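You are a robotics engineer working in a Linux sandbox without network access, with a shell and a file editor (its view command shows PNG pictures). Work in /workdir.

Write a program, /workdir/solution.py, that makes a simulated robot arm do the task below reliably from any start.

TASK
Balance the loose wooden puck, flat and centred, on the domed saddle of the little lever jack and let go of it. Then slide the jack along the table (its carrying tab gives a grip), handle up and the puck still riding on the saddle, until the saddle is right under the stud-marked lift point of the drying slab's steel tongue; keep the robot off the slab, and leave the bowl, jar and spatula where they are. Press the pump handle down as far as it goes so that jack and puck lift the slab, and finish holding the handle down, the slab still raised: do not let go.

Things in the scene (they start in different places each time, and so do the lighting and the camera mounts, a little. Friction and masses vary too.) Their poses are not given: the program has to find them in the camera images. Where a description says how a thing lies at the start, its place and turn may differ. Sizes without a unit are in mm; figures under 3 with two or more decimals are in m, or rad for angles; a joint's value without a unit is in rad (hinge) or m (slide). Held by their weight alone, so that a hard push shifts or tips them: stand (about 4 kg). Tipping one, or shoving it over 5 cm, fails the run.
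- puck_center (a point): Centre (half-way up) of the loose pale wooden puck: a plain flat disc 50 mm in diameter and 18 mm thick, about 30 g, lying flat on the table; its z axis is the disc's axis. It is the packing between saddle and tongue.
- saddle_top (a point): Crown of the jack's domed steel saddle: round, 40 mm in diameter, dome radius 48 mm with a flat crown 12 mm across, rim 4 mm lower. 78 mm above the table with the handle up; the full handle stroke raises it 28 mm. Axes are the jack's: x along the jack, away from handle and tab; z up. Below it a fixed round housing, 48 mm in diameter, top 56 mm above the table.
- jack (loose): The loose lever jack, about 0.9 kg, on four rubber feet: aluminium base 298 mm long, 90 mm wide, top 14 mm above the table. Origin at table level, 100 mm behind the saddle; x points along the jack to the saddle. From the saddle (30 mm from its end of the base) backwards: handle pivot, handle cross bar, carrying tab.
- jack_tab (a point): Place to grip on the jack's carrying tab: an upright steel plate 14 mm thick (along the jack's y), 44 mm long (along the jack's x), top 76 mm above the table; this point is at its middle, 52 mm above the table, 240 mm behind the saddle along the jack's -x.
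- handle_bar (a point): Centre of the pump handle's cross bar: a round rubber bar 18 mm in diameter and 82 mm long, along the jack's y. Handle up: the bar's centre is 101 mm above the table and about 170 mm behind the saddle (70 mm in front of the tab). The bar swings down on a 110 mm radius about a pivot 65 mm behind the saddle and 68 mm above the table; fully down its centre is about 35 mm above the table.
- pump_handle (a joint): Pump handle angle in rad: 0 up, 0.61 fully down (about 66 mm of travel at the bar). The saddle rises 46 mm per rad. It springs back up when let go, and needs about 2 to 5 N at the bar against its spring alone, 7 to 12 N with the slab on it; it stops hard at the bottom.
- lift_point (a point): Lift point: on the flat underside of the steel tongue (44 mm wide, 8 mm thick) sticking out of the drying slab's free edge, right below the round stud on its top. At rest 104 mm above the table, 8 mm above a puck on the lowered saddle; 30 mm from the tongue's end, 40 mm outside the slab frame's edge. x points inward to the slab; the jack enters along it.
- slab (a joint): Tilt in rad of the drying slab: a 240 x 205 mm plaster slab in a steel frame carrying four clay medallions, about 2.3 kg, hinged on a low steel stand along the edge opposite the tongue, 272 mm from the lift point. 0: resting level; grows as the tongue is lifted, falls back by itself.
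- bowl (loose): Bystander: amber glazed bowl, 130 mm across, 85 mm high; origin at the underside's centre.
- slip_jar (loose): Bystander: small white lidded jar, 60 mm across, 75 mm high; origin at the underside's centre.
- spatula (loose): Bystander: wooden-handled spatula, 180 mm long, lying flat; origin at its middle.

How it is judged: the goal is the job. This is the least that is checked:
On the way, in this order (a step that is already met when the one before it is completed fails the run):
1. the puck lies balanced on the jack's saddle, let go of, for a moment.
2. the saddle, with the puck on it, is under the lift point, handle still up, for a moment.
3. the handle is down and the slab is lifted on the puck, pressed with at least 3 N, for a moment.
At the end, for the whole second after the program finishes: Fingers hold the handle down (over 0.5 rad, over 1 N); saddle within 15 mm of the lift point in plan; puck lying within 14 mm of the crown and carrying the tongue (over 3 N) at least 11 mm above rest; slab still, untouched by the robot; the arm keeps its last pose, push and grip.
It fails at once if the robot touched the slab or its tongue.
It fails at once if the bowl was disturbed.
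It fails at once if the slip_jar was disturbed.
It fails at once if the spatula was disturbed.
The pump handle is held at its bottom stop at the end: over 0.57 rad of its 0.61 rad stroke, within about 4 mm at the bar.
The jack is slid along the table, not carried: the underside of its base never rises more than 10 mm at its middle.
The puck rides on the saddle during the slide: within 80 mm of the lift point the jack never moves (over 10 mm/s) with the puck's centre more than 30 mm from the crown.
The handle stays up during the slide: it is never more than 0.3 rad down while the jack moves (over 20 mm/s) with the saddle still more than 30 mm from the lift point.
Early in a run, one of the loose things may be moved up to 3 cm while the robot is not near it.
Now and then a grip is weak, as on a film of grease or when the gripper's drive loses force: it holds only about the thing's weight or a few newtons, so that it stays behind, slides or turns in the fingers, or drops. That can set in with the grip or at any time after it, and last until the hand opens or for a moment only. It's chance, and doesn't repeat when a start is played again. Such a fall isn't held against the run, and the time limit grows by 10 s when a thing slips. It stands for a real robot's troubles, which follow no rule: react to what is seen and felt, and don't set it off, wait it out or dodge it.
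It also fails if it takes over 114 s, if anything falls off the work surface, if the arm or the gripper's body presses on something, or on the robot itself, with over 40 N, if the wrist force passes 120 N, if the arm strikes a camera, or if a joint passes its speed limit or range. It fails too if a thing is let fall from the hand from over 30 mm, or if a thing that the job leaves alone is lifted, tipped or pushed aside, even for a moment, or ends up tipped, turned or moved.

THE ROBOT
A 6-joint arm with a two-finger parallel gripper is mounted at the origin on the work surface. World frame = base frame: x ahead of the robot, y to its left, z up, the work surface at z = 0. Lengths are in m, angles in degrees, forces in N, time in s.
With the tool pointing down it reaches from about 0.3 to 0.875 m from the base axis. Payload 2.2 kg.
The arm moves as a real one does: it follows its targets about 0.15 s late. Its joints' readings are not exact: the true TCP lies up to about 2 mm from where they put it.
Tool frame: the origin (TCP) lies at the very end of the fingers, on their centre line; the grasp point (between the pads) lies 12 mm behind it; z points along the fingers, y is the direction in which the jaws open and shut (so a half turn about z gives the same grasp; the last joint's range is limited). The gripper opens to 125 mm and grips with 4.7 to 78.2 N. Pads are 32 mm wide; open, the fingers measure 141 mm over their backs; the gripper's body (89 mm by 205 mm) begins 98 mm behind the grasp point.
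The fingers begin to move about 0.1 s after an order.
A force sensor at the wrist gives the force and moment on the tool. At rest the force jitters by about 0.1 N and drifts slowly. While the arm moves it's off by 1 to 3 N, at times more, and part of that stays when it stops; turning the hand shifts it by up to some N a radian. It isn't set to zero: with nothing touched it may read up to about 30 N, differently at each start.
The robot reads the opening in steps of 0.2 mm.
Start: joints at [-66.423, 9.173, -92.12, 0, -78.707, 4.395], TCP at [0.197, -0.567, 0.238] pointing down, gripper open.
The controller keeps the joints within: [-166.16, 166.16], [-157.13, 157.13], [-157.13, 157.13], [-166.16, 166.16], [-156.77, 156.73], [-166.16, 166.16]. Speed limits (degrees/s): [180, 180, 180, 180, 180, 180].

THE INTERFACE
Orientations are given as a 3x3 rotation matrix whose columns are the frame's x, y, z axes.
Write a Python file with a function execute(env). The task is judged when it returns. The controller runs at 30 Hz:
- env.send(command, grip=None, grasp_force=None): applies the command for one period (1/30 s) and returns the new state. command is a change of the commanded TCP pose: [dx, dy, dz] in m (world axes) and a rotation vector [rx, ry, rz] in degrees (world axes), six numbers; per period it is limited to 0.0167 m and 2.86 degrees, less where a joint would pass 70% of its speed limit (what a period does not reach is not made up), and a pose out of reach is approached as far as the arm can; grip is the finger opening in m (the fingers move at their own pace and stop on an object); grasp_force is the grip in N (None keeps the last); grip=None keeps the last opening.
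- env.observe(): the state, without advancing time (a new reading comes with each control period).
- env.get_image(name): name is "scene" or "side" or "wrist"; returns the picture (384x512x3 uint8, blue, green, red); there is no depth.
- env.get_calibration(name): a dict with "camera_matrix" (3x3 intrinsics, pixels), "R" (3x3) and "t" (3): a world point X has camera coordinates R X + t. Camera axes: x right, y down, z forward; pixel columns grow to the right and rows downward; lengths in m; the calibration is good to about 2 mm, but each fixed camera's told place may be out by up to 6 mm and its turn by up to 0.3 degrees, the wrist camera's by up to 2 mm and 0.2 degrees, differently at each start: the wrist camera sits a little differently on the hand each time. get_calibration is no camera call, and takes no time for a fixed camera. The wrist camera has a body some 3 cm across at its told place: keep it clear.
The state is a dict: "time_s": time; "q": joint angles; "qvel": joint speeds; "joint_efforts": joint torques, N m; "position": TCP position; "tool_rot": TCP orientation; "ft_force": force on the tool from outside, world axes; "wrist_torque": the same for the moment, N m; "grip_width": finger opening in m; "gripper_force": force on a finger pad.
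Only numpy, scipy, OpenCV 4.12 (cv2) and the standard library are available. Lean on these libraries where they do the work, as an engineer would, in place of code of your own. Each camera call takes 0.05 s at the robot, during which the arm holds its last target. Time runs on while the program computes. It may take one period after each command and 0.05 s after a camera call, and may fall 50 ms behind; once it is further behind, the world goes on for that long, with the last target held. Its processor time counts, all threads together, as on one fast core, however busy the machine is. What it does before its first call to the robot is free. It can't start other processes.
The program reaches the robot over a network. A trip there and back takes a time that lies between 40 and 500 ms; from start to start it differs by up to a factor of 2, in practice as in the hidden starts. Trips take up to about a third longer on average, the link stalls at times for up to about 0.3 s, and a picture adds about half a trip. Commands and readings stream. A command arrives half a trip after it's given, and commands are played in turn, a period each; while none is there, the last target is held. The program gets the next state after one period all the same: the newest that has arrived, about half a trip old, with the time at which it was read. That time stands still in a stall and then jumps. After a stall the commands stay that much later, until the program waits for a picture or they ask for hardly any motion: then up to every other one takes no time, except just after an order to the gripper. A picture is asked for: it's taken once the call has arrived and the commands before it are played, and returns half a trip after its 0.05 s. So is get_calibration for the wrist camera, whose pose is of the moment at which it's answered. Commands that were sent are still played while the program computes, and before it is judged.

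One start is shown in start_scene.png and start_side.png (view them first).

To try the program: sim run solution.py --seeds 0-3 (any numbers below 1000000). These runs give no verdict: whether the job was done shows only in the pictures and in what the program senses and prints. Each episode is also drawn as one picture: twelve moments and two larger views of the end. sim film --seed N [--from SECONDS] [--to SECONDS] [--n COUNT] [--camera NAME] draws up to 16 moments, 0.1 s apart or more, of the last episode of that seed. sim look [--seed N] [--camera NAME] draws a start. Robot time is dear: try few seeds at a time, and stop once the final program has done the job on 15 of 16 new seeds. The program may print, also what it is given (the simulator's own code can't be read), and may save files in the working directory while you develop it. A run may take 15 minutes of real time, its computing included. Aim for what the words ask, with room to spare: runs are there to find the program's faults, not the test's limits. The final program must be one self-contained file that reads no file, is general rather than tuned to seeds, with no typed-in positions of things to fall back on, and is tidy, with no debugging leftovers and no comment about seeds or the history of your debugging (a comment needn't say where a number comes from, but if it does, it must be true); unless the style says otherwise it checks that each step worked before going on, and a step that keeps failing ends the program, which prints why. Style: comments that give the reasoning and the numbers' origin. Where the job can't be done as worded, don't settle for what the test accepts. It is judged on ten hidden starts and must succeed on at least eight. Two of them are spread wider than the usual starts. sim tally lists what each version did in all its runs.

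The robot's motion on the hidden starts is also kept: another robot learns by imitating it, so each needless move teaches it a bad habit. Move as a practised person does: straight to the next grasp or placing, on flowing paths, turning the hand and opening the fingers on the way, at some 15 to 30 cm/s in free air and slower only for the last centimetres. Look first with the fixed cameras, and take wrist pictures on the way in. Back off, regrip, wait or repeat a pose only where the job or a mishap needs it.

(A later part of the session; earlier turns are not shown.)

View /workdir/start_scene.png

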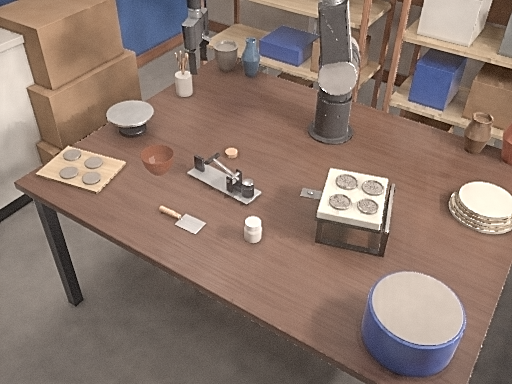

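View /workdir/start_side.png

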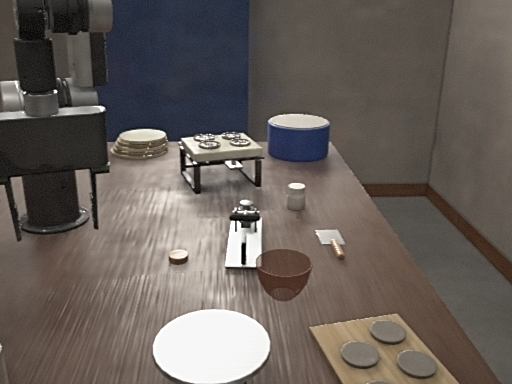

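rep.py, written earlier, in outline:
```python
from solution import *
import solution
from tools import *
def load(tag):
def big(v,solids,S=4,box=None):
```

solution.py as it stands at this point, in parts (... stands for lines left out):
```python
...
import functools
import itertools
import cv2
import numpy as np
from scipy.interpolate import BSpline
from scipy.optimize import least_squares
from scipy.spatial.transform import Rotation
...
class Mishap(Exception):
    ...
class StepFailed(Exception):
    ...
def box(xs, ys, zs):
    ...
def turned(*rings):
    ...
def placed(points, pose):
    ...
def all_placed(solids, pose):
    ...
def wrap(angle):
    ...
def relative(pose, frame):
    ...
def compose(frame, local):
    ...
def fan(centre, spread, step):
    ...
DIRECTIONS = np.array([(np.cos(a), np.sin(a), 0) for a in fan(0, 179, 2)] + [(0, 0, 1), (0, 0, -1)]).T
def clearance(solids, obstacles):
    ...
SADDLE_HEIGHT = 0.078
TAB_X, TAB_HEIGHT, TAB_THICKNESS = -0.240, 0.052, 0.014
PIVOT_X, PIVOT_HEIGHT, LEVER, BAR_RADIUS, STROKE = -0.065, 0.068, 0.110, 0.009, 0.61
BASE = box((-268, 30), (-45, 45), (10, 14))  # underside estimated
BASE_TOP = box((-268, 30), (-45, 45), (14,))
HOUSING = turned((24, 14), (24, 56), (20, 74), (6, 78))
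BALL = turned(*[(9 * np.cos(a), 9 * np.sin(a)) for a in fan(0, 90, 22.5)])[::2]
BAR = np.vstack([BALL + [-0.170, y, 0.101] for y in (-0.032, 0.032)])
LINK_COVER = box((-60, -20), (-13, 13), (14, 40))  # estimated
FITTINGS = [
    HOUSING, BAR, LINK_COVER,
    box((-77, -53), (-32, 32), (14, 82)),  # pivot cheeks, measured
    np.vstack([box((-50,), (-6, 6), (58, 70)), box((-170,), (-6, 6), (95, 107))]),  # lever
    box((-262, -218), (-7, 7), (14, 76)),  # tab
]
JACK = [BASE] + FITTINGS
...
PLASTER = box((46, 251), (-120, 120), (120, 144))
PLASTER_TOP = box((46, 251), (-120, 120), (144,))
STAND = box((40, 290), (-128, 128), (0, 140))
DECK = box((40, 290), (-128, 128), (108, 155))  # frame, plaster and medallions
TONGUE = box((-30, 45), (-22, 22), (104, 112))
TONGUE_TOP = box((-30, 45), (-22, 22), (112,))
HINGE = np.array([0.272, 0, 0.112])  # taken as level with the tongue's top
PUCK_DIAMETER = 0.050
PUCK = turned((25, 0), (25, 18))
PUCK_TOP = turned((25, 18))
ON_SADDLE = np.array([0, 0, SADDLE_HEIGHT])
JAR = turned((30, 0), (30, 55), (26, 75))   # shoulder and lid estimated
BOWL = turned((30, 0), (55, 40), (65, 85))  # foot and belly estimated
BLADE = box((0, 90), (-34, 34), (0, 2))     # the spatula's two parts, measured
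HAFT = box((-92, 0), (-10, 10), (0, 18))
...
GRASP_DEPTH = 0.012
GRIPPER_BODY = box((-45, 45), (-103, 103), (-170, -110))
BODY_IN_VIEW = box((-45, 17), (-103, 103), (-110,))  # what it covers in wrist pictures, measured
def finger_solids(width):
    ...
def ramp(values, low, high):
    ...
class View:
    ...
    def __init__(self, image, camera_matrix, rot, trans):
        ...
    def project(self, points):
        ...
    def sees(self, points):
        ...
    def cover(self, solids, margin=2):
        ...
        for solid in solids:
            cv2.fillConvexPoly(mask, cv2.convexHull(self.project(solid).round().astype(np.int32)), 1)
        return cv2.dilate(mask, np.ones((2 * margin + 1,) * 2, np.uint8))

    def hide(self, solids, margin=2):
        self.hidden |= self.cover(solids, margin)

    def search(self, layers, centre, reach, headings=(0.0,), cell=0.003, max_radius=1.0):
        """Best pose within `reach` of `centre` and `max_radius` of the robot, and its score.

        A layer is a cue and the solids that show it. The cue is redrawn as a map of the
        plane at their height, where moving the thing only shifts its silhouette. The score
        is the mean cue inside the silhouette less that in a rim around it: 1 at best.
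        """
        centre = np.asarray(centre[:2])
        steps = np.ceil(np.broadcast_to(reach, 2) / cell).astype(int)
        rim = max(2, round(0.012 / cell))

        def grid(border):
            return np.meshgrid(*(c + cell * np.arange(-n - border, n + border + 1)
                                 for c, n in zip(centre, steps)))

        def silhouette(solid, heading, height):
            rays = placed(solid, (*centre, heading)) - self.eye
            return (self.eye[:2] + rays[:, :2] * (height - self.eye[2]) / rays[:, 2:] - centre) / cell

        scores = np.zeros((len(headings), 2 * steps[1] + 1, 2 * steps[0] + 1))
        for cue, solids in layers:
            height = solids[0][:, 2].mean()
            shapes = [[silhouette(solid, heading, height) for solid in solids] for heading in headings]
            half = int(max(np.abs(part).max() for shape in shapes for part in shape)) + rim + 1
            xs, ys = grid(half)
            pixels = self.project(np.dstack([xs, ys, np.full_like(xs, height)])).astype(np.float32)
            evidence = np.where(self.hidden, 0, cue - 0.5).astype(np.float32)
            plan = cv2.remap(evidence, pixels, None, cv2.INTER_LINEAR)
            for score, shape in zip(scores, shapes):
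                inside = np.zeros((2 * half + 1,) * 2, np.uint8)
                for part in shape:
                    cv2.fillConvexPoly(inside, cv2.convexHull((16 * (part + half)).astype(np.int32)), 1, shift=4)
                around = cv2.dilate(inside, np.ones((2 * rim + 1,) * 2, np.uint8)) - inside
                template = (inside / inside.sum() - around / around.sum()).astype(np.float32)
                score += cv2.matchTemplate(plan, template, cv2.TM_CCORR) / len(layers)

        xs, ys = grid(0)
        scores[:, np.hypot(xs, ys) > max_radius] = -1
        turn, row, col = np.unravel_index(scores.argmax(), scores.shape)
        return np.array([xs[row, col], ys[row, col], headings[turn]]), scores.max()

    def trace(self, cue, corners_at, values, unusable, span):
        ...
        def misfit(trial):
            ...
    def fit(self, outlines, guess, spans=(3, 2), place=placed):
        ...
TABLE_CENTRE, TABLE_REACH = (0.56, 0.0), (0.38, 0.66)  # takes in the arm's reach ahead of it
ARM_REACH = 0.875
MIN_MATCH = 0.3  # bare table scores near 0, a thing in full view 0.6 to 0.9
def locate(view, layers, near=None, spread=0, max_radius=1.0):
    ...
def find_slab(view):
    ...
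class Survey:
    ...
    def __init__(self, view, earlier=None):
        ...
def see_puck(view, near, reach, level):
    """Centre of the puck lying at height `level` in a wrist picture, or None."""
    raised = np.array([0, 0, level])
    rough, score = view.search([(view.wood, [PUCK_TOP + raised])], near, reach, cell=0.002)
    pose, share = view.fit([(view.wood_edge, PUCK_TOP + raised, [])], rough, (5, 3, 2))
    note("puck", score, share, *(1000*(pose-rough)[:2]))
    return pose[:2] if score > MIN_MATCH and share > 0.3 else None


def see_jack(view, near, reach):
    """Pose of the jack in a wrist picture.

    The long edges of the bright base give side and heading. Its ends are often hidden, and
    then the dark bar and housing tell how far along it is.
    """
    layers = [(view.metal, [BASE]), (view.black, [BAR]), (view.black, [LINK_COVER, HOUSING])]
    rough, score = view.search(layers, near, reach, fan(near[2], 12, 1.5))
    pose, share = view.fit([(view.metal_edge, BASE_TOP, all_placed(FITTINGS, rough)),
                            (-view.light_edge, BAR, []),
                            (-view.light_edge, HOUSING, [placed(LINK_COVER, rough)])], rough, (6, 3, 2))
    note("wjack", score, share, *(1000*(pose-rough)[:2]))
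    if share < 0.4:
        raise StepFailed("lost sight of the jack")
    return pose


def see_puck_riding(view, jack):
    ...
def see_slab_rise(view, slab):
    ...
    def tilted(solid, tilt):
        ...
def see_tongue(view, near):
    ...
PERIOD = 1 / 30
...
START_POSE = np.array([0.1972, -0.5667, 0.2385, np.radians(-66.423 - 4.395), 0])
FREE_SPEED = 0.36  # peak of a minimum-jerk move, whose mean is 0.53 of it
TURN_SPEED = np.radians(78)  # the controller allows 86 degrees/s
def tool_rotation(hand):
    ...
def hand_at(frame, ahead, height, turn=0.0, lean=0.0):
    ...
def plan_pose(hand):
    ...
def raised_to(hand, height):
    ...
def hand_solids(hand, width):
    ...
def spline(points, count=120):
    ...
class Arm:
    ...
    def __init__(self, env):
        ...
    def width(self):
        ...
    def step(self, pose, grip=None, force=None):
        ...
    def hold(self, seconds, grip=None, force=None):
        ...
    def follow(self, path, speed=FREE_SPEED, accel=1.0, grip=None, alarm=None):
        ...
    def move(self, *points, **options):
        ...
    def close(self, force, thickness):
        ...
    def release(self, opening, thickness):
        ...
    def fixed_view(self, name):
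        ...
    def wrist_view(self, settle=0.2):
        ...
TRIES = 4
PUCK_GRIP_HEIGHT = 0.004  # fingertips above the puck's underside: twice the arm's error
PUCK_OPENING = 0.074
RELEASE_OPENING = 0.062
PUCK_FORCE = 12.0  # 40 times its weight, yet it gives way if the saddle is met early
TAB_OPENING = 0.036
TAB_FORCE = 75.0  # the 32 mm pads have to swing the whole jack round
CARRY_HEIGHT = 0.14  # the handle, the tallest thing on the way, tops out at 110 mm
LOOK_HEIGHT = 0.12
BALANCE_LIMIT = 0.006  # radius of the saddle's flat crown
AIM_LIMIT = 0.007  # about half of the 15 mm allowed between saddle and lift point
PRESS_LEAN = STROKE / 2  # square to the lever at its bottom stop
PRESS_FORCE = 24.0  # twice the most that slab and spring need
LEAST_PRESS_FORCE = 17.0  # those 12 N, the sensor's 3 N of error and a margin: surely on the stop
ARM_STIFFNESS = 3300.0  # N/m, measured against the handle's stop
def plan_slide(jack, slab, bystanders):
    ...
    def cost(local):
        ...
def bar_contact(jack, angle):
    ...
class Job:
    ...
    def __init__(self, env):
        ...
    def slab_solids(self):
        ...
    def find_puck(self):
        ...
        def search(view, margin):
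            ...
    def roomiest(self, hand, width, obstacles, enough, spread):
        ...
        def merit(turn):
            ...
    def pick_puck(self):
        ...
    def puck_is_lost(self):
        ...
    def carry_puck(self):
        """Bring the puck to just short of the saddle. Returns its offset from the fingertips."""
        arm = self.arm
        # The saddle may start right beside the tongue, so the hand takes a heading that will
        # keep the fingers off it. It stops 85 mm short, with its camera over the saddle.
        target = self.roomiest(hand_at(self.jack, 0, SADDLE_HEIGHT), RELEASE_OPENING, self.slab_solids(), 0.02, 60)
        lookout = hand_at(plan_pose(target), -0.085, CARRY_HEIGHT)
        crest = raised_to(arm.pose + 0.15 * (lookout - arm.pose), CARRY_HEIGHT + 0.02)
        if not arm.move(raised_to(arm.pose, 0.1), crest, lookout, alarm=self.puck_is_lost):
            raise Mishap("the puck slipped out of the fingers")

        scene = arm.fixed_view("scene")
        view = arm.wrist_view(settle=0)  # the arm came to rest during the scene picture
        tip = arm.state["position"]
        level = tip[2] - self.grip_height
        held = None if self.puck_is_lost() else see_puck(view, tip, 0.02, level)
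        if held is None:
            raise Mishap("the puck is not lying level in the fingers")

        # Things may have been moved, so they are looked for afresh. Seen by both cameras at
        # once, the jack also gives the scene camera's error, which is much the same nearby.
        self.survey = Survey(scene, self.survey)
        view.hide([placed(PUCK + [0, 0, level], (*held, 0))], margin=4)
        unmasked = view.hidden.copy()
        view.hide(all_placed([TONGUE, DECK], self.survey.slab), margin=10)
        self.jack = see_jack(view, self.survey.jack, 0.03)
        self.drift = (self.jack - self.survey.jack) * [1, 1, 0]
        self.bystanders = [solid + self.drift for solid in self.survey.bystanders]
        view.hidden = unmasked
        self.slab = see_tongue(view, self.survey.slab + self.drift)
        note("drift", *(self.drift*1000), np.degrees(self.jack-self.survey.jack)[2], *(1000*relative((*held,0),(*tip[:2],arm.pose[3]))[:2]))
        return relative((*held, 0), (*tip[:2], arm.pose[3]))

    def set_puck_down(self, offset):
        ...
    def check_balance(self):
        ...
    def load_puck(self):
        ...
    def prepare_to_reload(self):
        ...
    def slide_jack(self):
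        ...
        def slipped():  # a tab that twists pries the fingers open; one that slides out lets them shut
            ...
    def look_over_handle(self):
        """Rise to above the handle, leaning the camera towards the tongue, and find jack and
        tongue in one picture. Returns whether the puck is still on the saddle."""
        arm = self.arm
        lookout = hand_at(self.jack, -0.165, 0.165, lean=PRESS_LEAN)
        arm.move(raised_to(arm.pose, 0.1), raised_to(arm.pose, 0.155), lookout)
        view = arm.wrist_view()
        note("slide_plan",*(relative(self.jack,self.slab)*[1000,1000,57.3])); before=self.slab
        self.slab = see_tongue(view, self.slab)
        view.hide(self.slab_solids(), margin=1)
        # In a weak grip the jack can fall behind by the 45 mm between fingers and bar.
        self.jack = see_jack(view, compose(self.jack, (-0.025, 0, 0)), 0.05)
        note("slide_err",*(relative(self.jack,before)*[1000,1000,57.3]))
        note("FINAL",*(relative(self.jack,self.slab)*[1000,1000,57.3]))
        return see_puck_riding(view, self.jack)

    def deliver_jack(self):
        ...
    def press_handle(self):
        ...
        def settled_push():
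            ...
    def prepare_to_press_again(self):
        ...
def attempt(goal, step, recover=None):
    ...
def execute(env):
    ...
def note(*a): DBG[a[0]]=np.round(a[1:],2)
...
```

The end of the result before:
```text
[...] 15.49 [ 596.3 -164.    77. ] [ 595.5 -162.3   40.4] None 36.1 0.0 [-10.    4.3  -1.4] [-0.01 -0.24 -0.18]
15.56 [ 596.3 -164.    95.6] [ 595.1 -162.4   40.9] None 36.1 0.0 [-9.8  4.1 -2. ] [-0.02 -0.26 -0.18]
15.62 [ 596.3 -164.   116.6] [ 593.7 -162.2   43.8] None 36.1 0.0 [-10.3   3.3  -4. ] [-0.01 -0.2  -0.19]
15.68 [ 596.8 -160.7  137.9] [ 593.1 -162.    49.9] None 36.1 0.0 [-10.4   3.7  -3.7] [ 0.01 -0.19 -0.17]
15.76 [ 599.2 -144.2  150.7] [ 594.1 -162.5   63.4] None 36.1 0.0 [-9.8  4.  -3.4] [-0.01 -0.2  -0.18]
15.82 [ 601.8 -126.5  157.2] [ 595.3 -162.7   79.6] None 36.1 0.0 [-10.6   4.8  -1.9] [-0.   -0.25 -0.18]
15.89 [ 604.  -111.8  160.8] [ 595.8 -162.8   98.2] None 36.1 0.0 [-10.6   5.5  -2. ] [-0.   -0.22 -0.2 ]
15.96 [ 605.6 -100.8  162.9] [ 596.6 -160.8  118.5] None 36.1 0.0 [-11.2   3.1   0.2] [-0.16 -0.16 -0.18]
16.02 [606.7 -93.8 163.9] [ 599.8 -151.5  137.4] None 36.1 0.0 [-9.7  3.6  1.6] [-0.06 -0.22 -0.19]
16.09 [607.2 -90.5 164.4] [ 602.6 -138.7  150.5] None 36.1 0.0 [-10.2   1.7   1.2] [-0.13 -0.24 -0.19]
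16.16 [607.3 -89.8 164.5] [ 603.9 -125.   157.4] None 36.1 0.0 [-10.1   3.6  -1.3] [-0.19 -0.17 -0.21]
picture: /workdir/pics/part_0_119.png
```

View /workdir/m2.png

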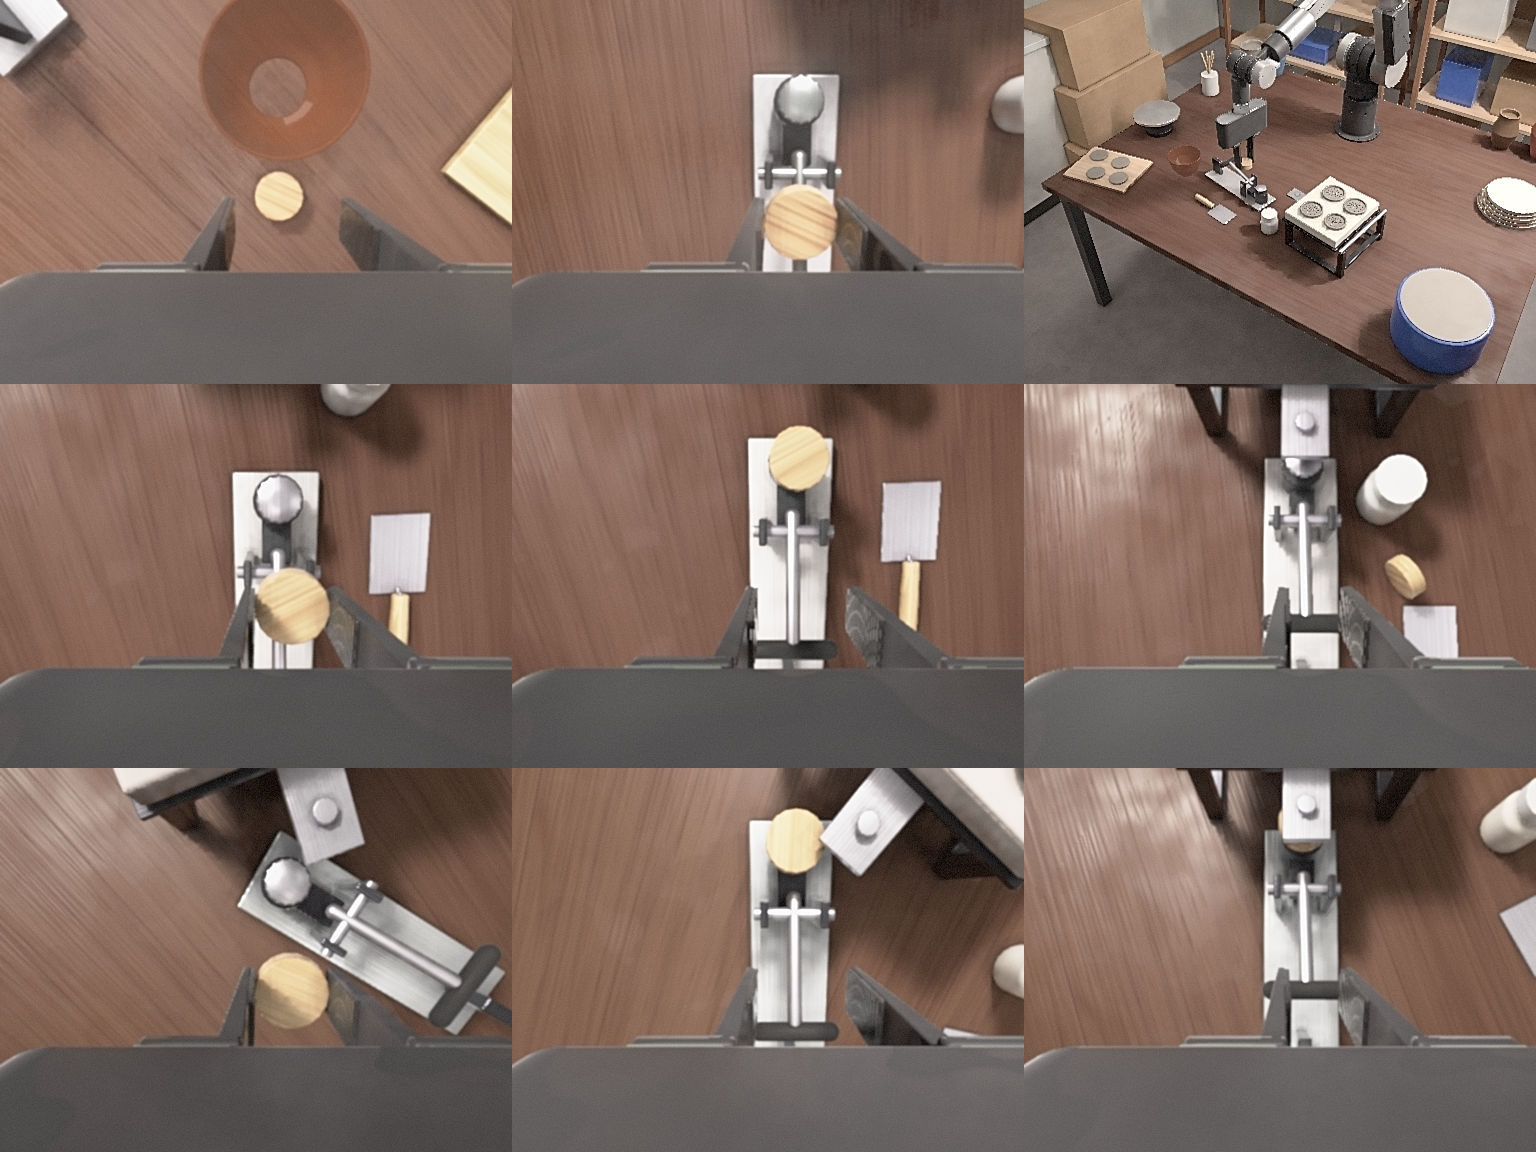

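```bash
cd /workdir; sim film --seed 119 --from 13.0 --to 14.5 --n 16 --camera scene; cat > t5.py <<'E'
from rep import *
V=load(2653651); s=Survey(V[0]); s=Survey(V[3],s); w=V[4]; tip=w.st['position']
w.hide([placed(PUCK+[0,0,tip[2]-.005],(*tip[:2],0))],5); w.hide(all_placed([TONGUE,DECK],s.slab),10)
layers = [(w.metal, [BASE]), (w.black, [BAR]), (w.black, [LINK_COVER, HOUSING])]
print(s.jack)
for l in [layers]+[[x] for x in layers]: print(w.search(l,s.jack,.03,fan(s.jack[2],12,1.5)))
g=lambda x:cv2.cvtColor((np.clip(x,0,1)*255).astype('u1'),cv2.COLOR_GRAY2BGR)
p=w.search(layers,s.jack,.03,fan(s.jack[2],12,1.5))[0]
cv2.imwrite('m.png',np.vstack([np.hstack([big(w,all_placed(JACK,p),1),g(w.metal)]),np.hstack([g(w.black),g(w.hidden*1.)])]))
E
python3 t5.py
```

View /workdir/m.png

```bash
cd /workdir; ls -t pics | head -3; cp pics/$(ls -t pics | head -1) m3.png
```

View /workdir/m3.png

```text
picture: /workdir/pics/part_1_119.png
[0.475  0.0615 1.4799]
(array([0.472 , 0.0345, 1.2705]), np.float64(0.1854887492954731))
(array([0.484 , 0.0915, 1.4799]), np.float64(0.3878789246082306))
(array([0.445 , 0.0795, 1.2967]), np.float64(0.11389104276895523))
(array([0.469 , 0.0315, 1.2705]), np.float64(0.4084058701992035))
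```

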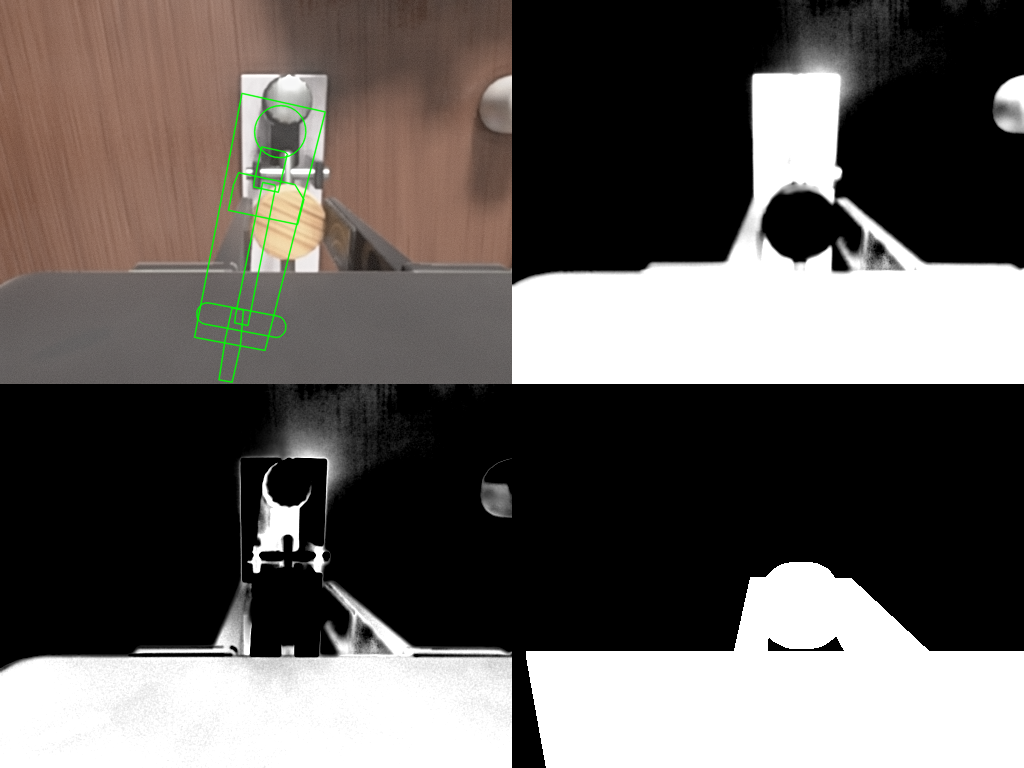

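```text
part_1_119.png
part_0_119.png
film_35_254.png
```

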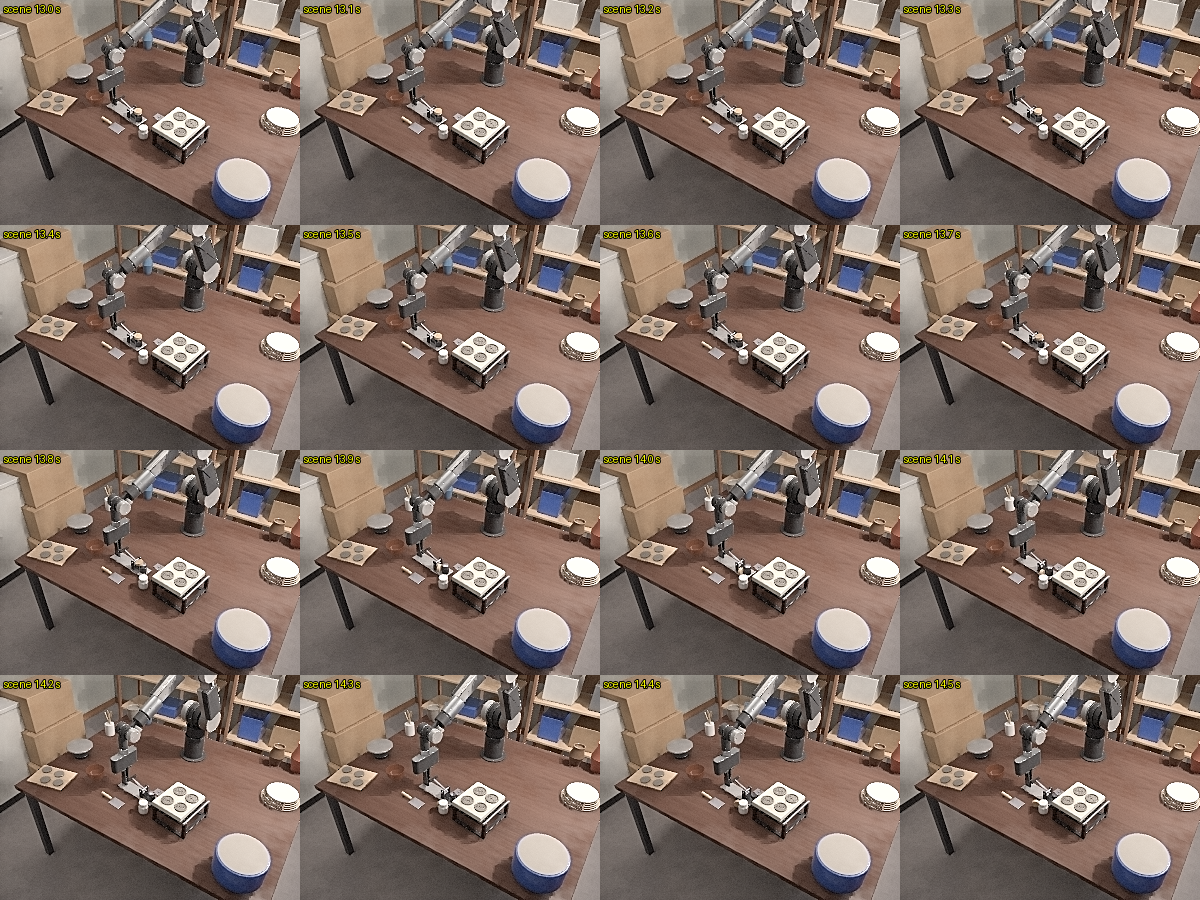

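```bash
cd /workdir; cat > t6.py <<'E'
from rep import *
import glob,sys
for f in sorted(glob.glob('runs/*.pkl')):
    log,pics,cal=pickle.load(open(f,'rb'))
    cmd=np.array([0.1972,-0.5667,0.2385])+np.cumsum([l[0][:3] for l in log],0)
    i=next((k for k,l in enumerate(log) if l[1] is not None and abs(l[1]-0.062)<1e-4),None)
    if i is None: continue
    j=next(k for k in range(i,len(log)) if log[k][3]['grip_width']>0.0502)
    g=next(k for k in range(len(log)) if log[k][3]['gripper_force']>5)
    st=log[j-1][3]; h=hand(st)[2]
    print(f,'grasp',placed((log[g][3]['position']-cmd[g-1])*1000,(0,0,-hand(log[g][3])[2])).round(1),'release err',placed((st['position']-cmd[i])*1000,(0,0,-h)).round(1),'dF',(st['ft_force']-log[j+3][3]['ft_force']).round(1))
E
python3 t6.py
```

```text
runs/2817980.pkl grasp [ 0.5 -0.8  1.3] release err [-0.2 -0.4  0.5] dF [ 0.3 -0.1 -0.6]
runs/2891532.pkl grasp [ 0.6 -0.8  1.3] release err [-0.2 -0.3  0.6] dF [-0.2  0.1 -0.3]
runs/2947330.pkl grasp [ 1.  -0.2  1.3] release err [-0.3  0.   0.2] dF [-0.4  0.1 -0.2]
runs/3075824.pkl grasp [ 0.7 -0.5  0.9] release err [-0.2 -0.6  1. ] dF [-0.5  0.1  0.6]
runs/3273827.pkl grasp [ 1.1 -0.1  1.4] release err [-0.3 -0.5  0.7] dF [ 0.1 -0.2 -0.4]
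runs/3341216.pkl grasp [ 0.7 -0.5  1. ] release err [-0.2 -0.4  0.7] dF [ 0.1 -0.  -0.1]
```

```bash
cd /workdir; python3 - <<'E'
s=open('solution.py').read()
s=s.replace("cell=0.003, max_radius=1.0):","cell=0.003, max_radius=1.0, by_area=False):")
s=s.replace('''        is the mean cue inside the silhouette less that in a rim around it: 1 at best.
''','''        is the mean cue inside the silhouette less that in a rim around it: 1 at best.
        `by_area` scores the matched area instead, which a half-hidden thing does not skew.
''')
s=s.replace('''                template = (inside / inside.sum() - around / around.sum()).astype(np.float32)
                score += cv2.matchTemplate(plan, template, cv2.TM_CCORR) / len(layers)''','''                template = inside * cell**2 if by_area else inside / inside.sum() - around / around.sum()
                score += cv2.matchTemplate(plan, template.astype(np.float32), cv2.TM_CCORR) / len(layers)''')
s=s.replace('''    layers = [(view.metal, [BASE]), (view.black, [BAR]), (view.black, [LINK_COVER, HOUSING])]
    rough, score = view.search(layers, near, reach, fan(near[2], 12, 1.5))
''','''    layers = [(view.metal, [BASE]), (view.black, [BAR]), (view.black, [LINK_COVER])]
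    rough, score = view.search(layers, near, reach, fan(near[2], spread, 1.5), by_area=True)
''').replace("def see_jack(view, near, reach):","def see_jack(view, near, reach, spread=3):").replace("(-0.025, 0, 0)), 0.05)","(-0.025, 0, 0)), 0.05, 15)")
s=s.replace("note(\"wjack\", score,","note(\"wjack\", score*1e3,")
open('solution.py','w').write(s)
E
cat > t7.py <<'E'
from rep import *
import glob,sys
o=[]
for f in (sorted(glob.glob('runs/*.pkl')) if len(sys.argv)<2 else [f'runs/{t}.pkl' for t in sys.argv[1:]]):
    V=load(f[5:-4]); W=[v for v in V if v.name=='wrist']
    i=next(k for k in range(1,len(V)) if V[k].name=='scene')
    s=Survey(V[0]); s=Survey(V[i],s); w=V[i+1]; tip=w.st['position']; lv=tip[2]-.0052
    held=see_puck(w,tip,.02,lv); a=DBG['puck']
    w.hide([placed(PUCK+[0,0,lv],(*held,0))],4); w.hide(all_placed([TONGUE,DECK],s.slab),10)
    j=see_jack(w,s.jack,.03); print(f,a,DBG['wjack'],relative((*held,0),hand(w.st))[:2]*1000,end=' ')
    col=[big(w,[placed(PUCK_TOP+[0,0,lv],(*held,0))]+all_placed([BASE_TOP,HOUSING,LINK_COVER,turned((20,74))],j),3,(60,275,225,350))]
    if len(W)>2:
        w=W[2]; w.hide(all_placed([TONGUE,DECK],s.slab+(j-s.jack)*[1,1,0]),3); c=see_puck(w,j,.025,.078); w.hide([placed(PUCK+ON_SADDLE,(*c,0))]); j2=see_jack(w,j,.012); print(DBG['wjack'],relative(j2,j)*[1000,1000,57.3],relative((*c,0),j2)[:2]*1000)
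        col.append(big(w,[placed(PUCK_TOP+ON_SADDLE,(*c,0))]+all_placed([BASE_TOP,BAR],j2),3,(30,280,225,350)))
    else: col.append(np.zeros((750,375,3),'u1')); print()
    o.append(np.vstack(col))
cv2.imwrite('m.png',np.hstack(o[-5:]))
E
python3 t7.py
```

View /workdir/m.png

```text
runs/2653651.pkl [0.66 0.47 2.09 0.32] [ 2.03  0.82 -0.13 -0.22] [2.3203 0.1236] 
runs/2817980.pkl [ 0.63  0.45  0.33 -1.07] [ 1.89  0.91  1.38 -0.37] [-1.1092 -0.1056] [3.1  0.96 0.31 2.14] [-0.902  -0.1377  0.0428] [0.3788 0.2081]
runs/2891532.pkl [ 0.65  0.49  2.01 -0.87] [1.96 0.86 0.72 0.45] [ 1.1038 -2.0223] [ 3.15  0.91 -0.03  1.38] [-1.6157  0.0604 -0.0841] [0.454  0.8711]
runs/2947330.pkl [0.63 0.48 0.39 0.1 ] [ 4.72  0.88 -0.72  0.09] [1.8673 1.0441] [ 3.19  0.97 -1.41  3.04] [-0.5021 -1.5084 -0.0921] [-2.951   1.6311]
runs/3075824.pkl [0.66 0.5  0.18 0.12] [2.16 0.87 0.07 1.35] [2.1166 0.1629] [ 3.13  0.94 -0.26  2.  ] [-1.0321  0.0979 -0.1681] [-1.1657 -0.635 ]
runs/3273827.pkl [0.65 0.67 0.48 0.14] [ 2.01  0.85 -0.14  0.55] [1.9909 1.7148] [ 3.12  0.92 -0.16  1.67] [-1.34    0.042  -0.1688] [-1.6487 -1.7431]
runs/3341216.pkl [0.63 0.45 0.04 0.46] [1.79 0.99 0.12 0.03] [2.4233 0.4422] [ 3.17  0.93 -0.22  1.45] [-1.5596 -0.0769  0.0142] [-1.6751 -2.1123]
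```

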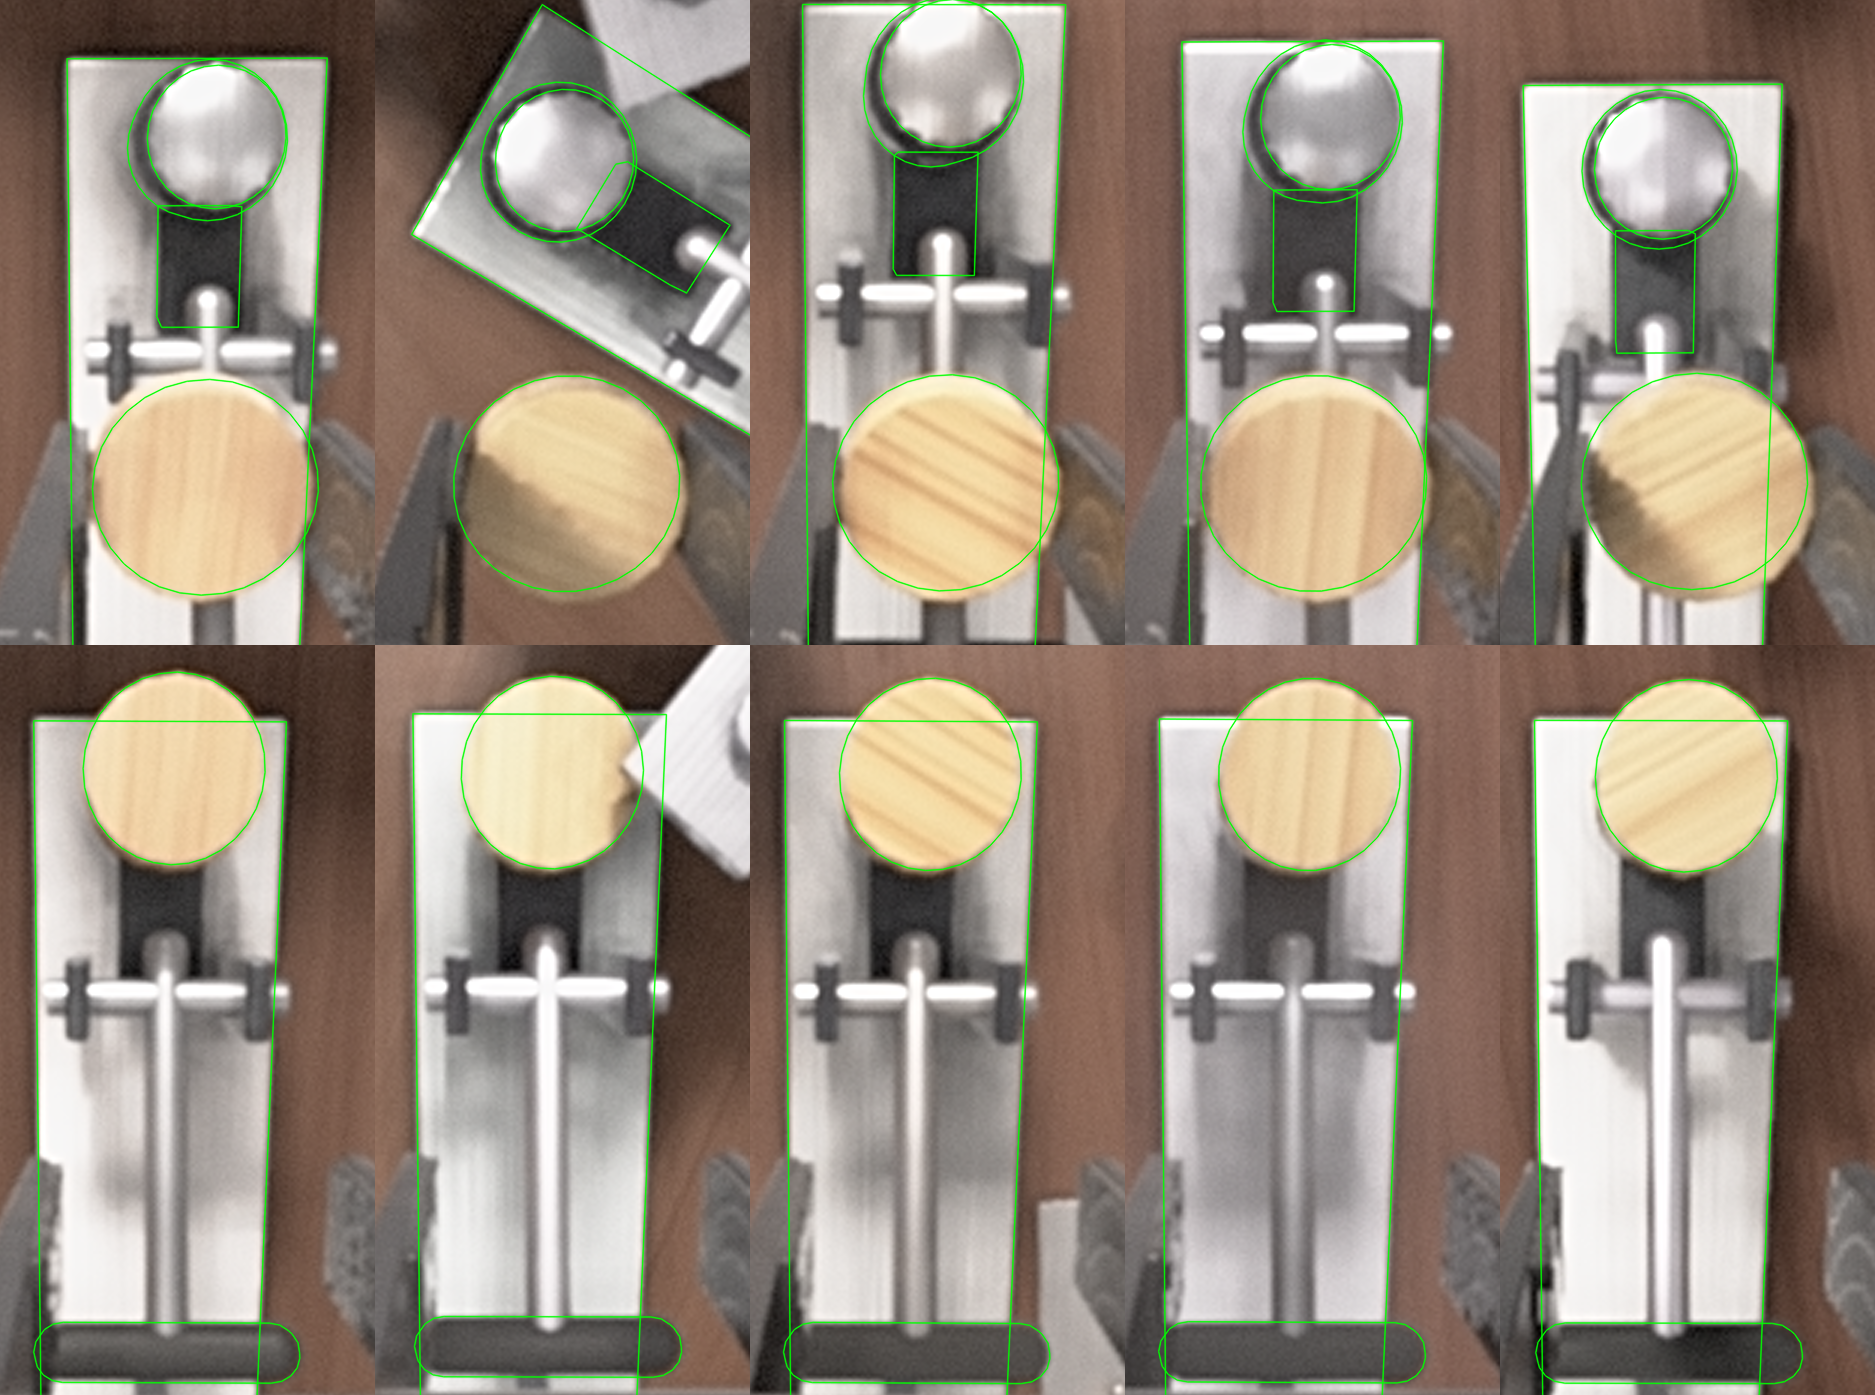

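```bash
cd /workdir; python3 - <<'E'
s=open('solution.py').read()
s=s.replace('''    rough, score = view.search([(view.wood, [PUCK_TOP + raised])], near, reach, cell=0.002)
    pose, share = view.fit([(view.wood_edge, PUCK_TOP + raised, [])], rough, (5, 3, 2))
''','''    rough, score = view.search([(view.wood, [PUCK + raised])], near, reach, cell=0.002)
    # A lit side wall merges with the top, a shaded one with the table: both outlines count.
    pose, share = view.fit([(view.wood_edge, solid + raised, []) for solid in (PUCK_TOP, PUCK)], rough, (3, 2, 2))
''')
s=s.replace('''                            (-view.light_edge, BAR, []),
''','''                            (view.light_edge, SADDLE_RIM, []),
                            (-view.light_edge, BAR, []),
''').replace("BALL = ","SADDLE_RIM = turned((20, 74))\nBALL = ")
s=s.replace('''        held = None if self.puck_is_lost() else see_puck(view, tip, 0.02, level)
''','''        gripper_mask, view.hidden = view.hidden, np.zeros_like(view.hidden)  # nothing hides a held puck
        held = None if self.puck_is_lost() else see_puck(view, tip, 0.02, level)
''').replace('''        view.hide([placed(PUCK + [0, 0, level], (*held, 0))], margin=4)
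        unmasked = view.hidden.copy()
''','''        hand_mask = gripper_mask | view.cover([placed(PUCK + [0, 0, level], (*held, 0))], margin=4)
        view.hidden = hand_mask.copy()
''').replace("view.hidden = unmasked","view.hidden = hand_mask")
open('solution.py','w').write(s)
s=open('t7.py').read()
s=s.replace("held=see_puck(w,tip,.02,lv);","hm=w.hidden; w.hidden=hm*0; held=see_puck(w,tip,.02,lv); w.hidden=hm;").replace("[placed(PUCK_TOP+[0,0,lv],(*held,0))]","all_placed([PUCK_TOP+[0,0,lv],PUCK+[0,0,lv]],(*held,0))")
open('t7.py','w').write(s)
E
python3 t7.py
```

View /workdir/m.png

```text
Traceback (most recent call last):
  File "/workdir/t7.py", line 9, in <module>
    w.hide([placed(PUCK+[0,0,lv],(*held,0))],4); w.hide(all_placed([TONGUE,DECK],s.slab),10)
                                 ^^^^^^^^^
TypeError: Value after * must be an iterable, not NoneType
```

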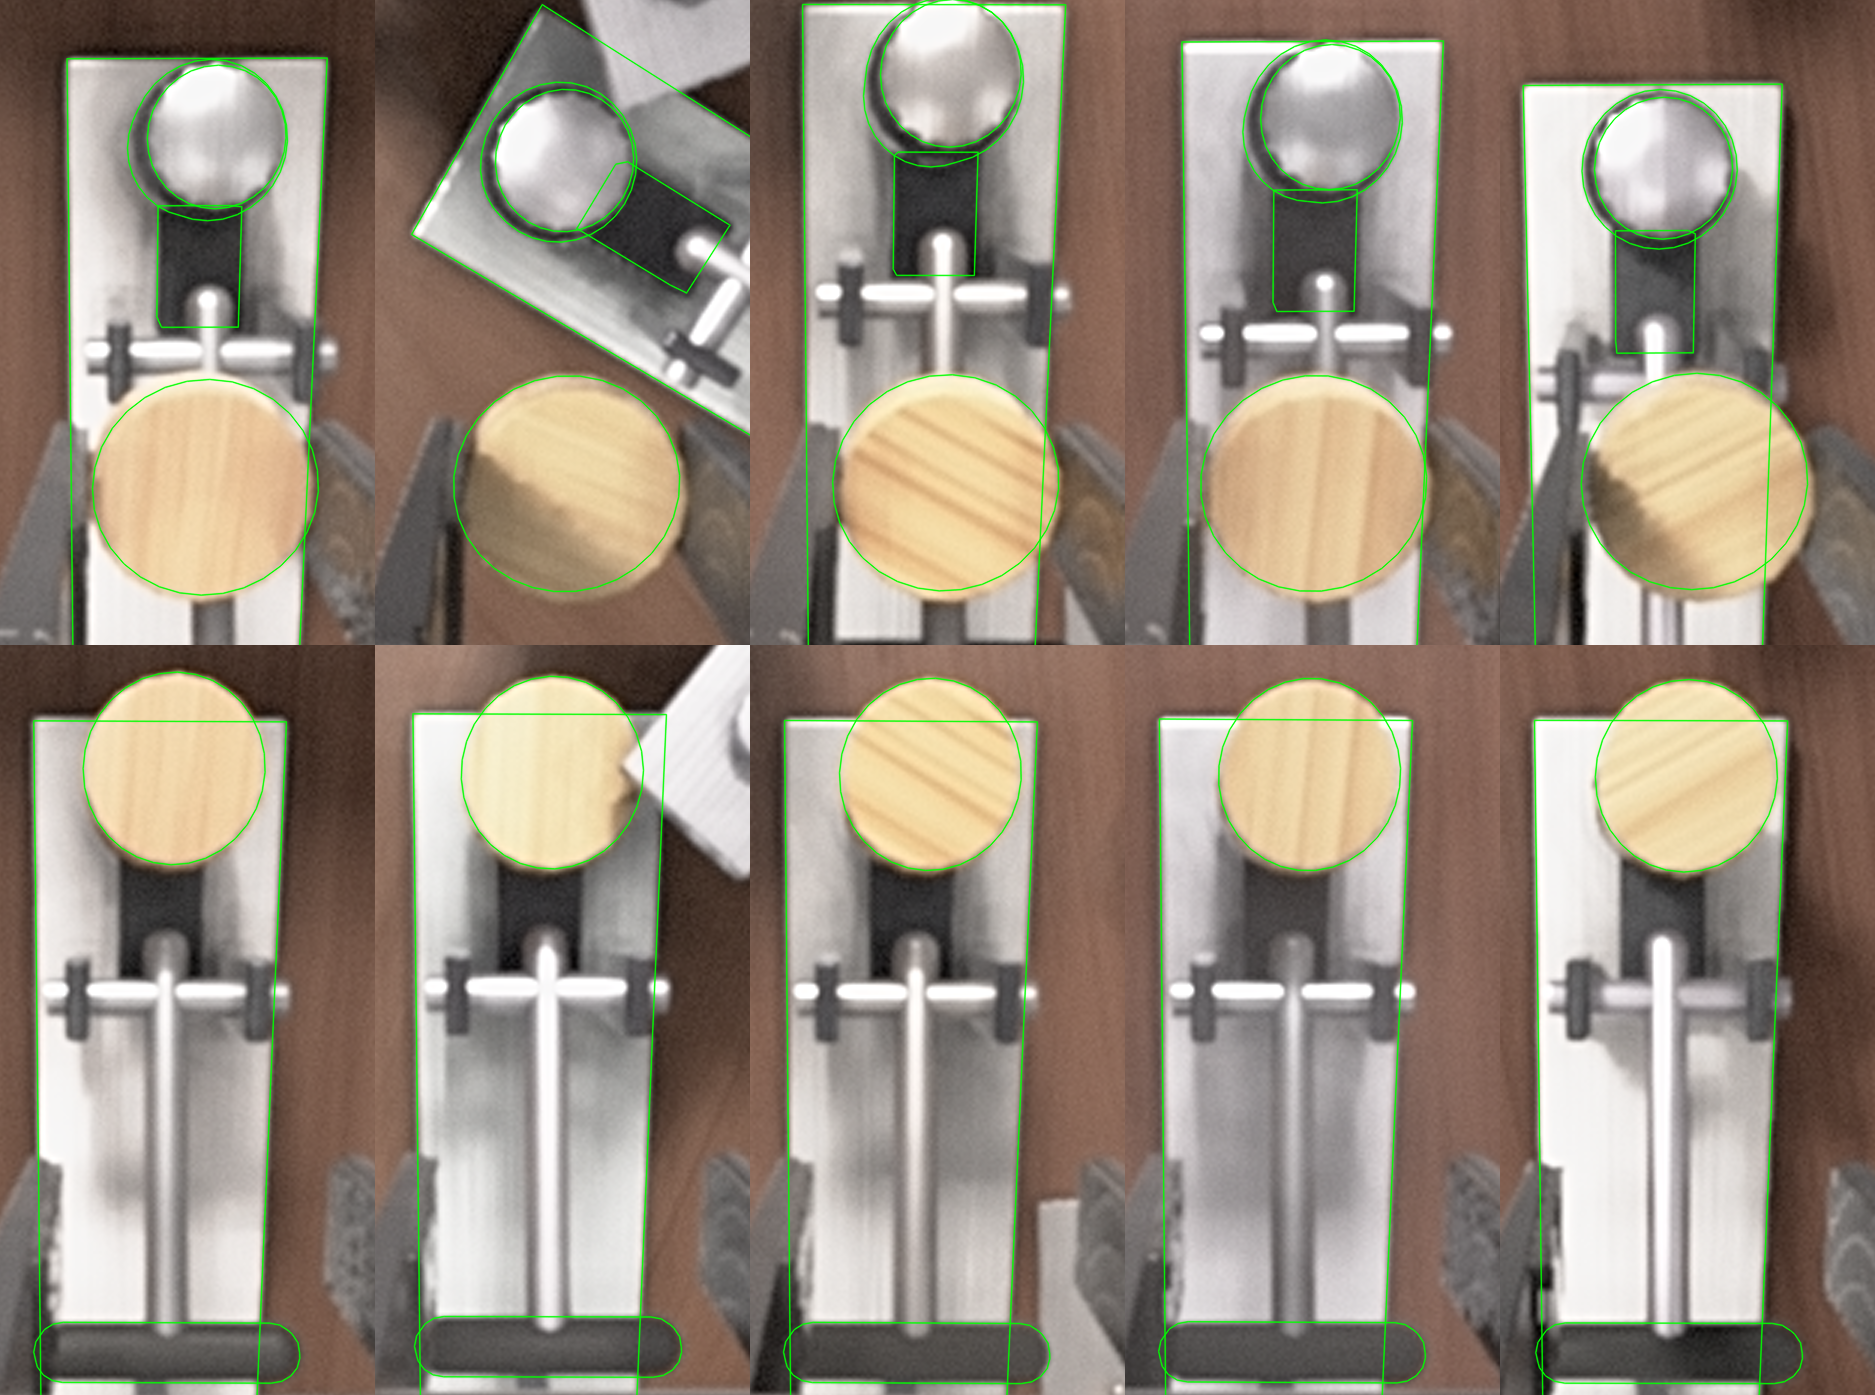

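```bash
cd /workdir; cat > t8.py <<'E'
from rep import *
import glob,sys
o=[]
for f in sorted(glob.glob('runs/*.pkl')):
    V=load(f[5:-4]); W=[v for v in V if v.name=='wrist']; print(f,end=' ')
    for k,w in enumerate(W[:3]):
        tip=w.st['position']; lv=[0,tip[2]-.0052,.078][k]; r=np.array([0,0,lv])
        if k==1: w.hidden*=0
        near=tip if k<2 else compose(hand(w.st),(.11,0,0))
        rough,sc=w.search([(w.wood,[PUCK+r])],near,.04,cell=.002)
        pl=lambda P,q:P*[1+q[2]/.025,1+q[2]/.025,1]+[q[0],q[1],0]
        im=w.im.astype('f4'); im=cv2.GaussianBlur(im,(0,0),.6)
        for cue in (w.wood_edge,(im[...,2]-im[...,0]+ 1.5*(im[...,1]-im[...,0])-1.5*(im[...,2]-im[...,1]))/12):
            q,sh=w.fit([(cue,s+r,[]) for s in (PUCK_TOP,PUCK)],rough,(4,3,2),place=pl)
            print(k,(relative(q*[1,1,0],hand(w.st))[:2]*1000).round(1) if k==1 else '',round(q[2]*1000,1),round(sh,2),end=' | ')
        if k==1:
            q,sh=w.fit([(w.wood_edge,s+r,[]) for s in (PUCK_TOP,PUCK)],rough,(4,3,2),place=pl)
            o.append(big(w,[pl(s+r,q) for s in (PUCK_TOP,PUCK)],4,(170,275,235,345)))
    print()
cv2.imwrite('m.png',np.vstack([np.hstack(o[:3]),np.hstack(o[3:6])]))
E
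python3 t8.py
```

View /workdir/m.png

```text
runs/2653651.pkl 0  -0.1 0.86 | 0  -0.2 0.86 | 1 [0.6 0.5] -1.0 0.5 | 1 [-0.3  0.8] -0.7 0.49 | 
runs/2817980.pkl 0  -0.1 0.87 | 0  -0.3 0.82 | 1 [-0.6  1.4] 0.4 0.39 | 1 [-0.7  0.4] -0.5 0.34 | 2  -0.5 0.83 | 2  -0.7 0.89 | 
runs/2891532.pkl 0  0.4 0.91 | 0  0.1 0.67 | 1 [ 0.4 -1.4] -0.6 0.6 | 1 [-0.5 -1.4] -0.6 0.48 | 2  -0.4 0.89 | 2  -0.3 0.92 | 
runs/2947330.pkl 0  0.2 0.83 | 0  0.4 0.82 | 1 [-0.9 -1. ] -0.4 0.83 | 1 [-0.8 -1.4] -0.7 0.22 | 2  -0.4 0.76 | 2  -0.2 0.77 | 
runs/3075824.pkl 0  0.0 0.85 | 0  -0.2 0.81 | 1 [-0.1 -1.1] -0.8 0.69 | 1 [-0.5 -0.9] -0.6 0.76 | 2  -0.6 0.81 | 2  -0.6 0.92 | 
runs/3273827.pkl 0  -0.2 0.95 | 0  -0.3 0.46 | 1 [-0.3  0.1] -0.6 0.69 | 1 [-0.6  0.3] -0.5 0.59 | 2  -0.9 0.82 | 2  -0.7 0.91 | 
runs/3341216.pkl 0  0.5 0.93 | 0  0.9 0.69 | 1 [-0.2 -1.6] -0.5 0.55 | 1 [-0.7 -1.5] -0.3 0.53 | 2  -0.3 0.73 | 2  -0.2 0.89 |
```

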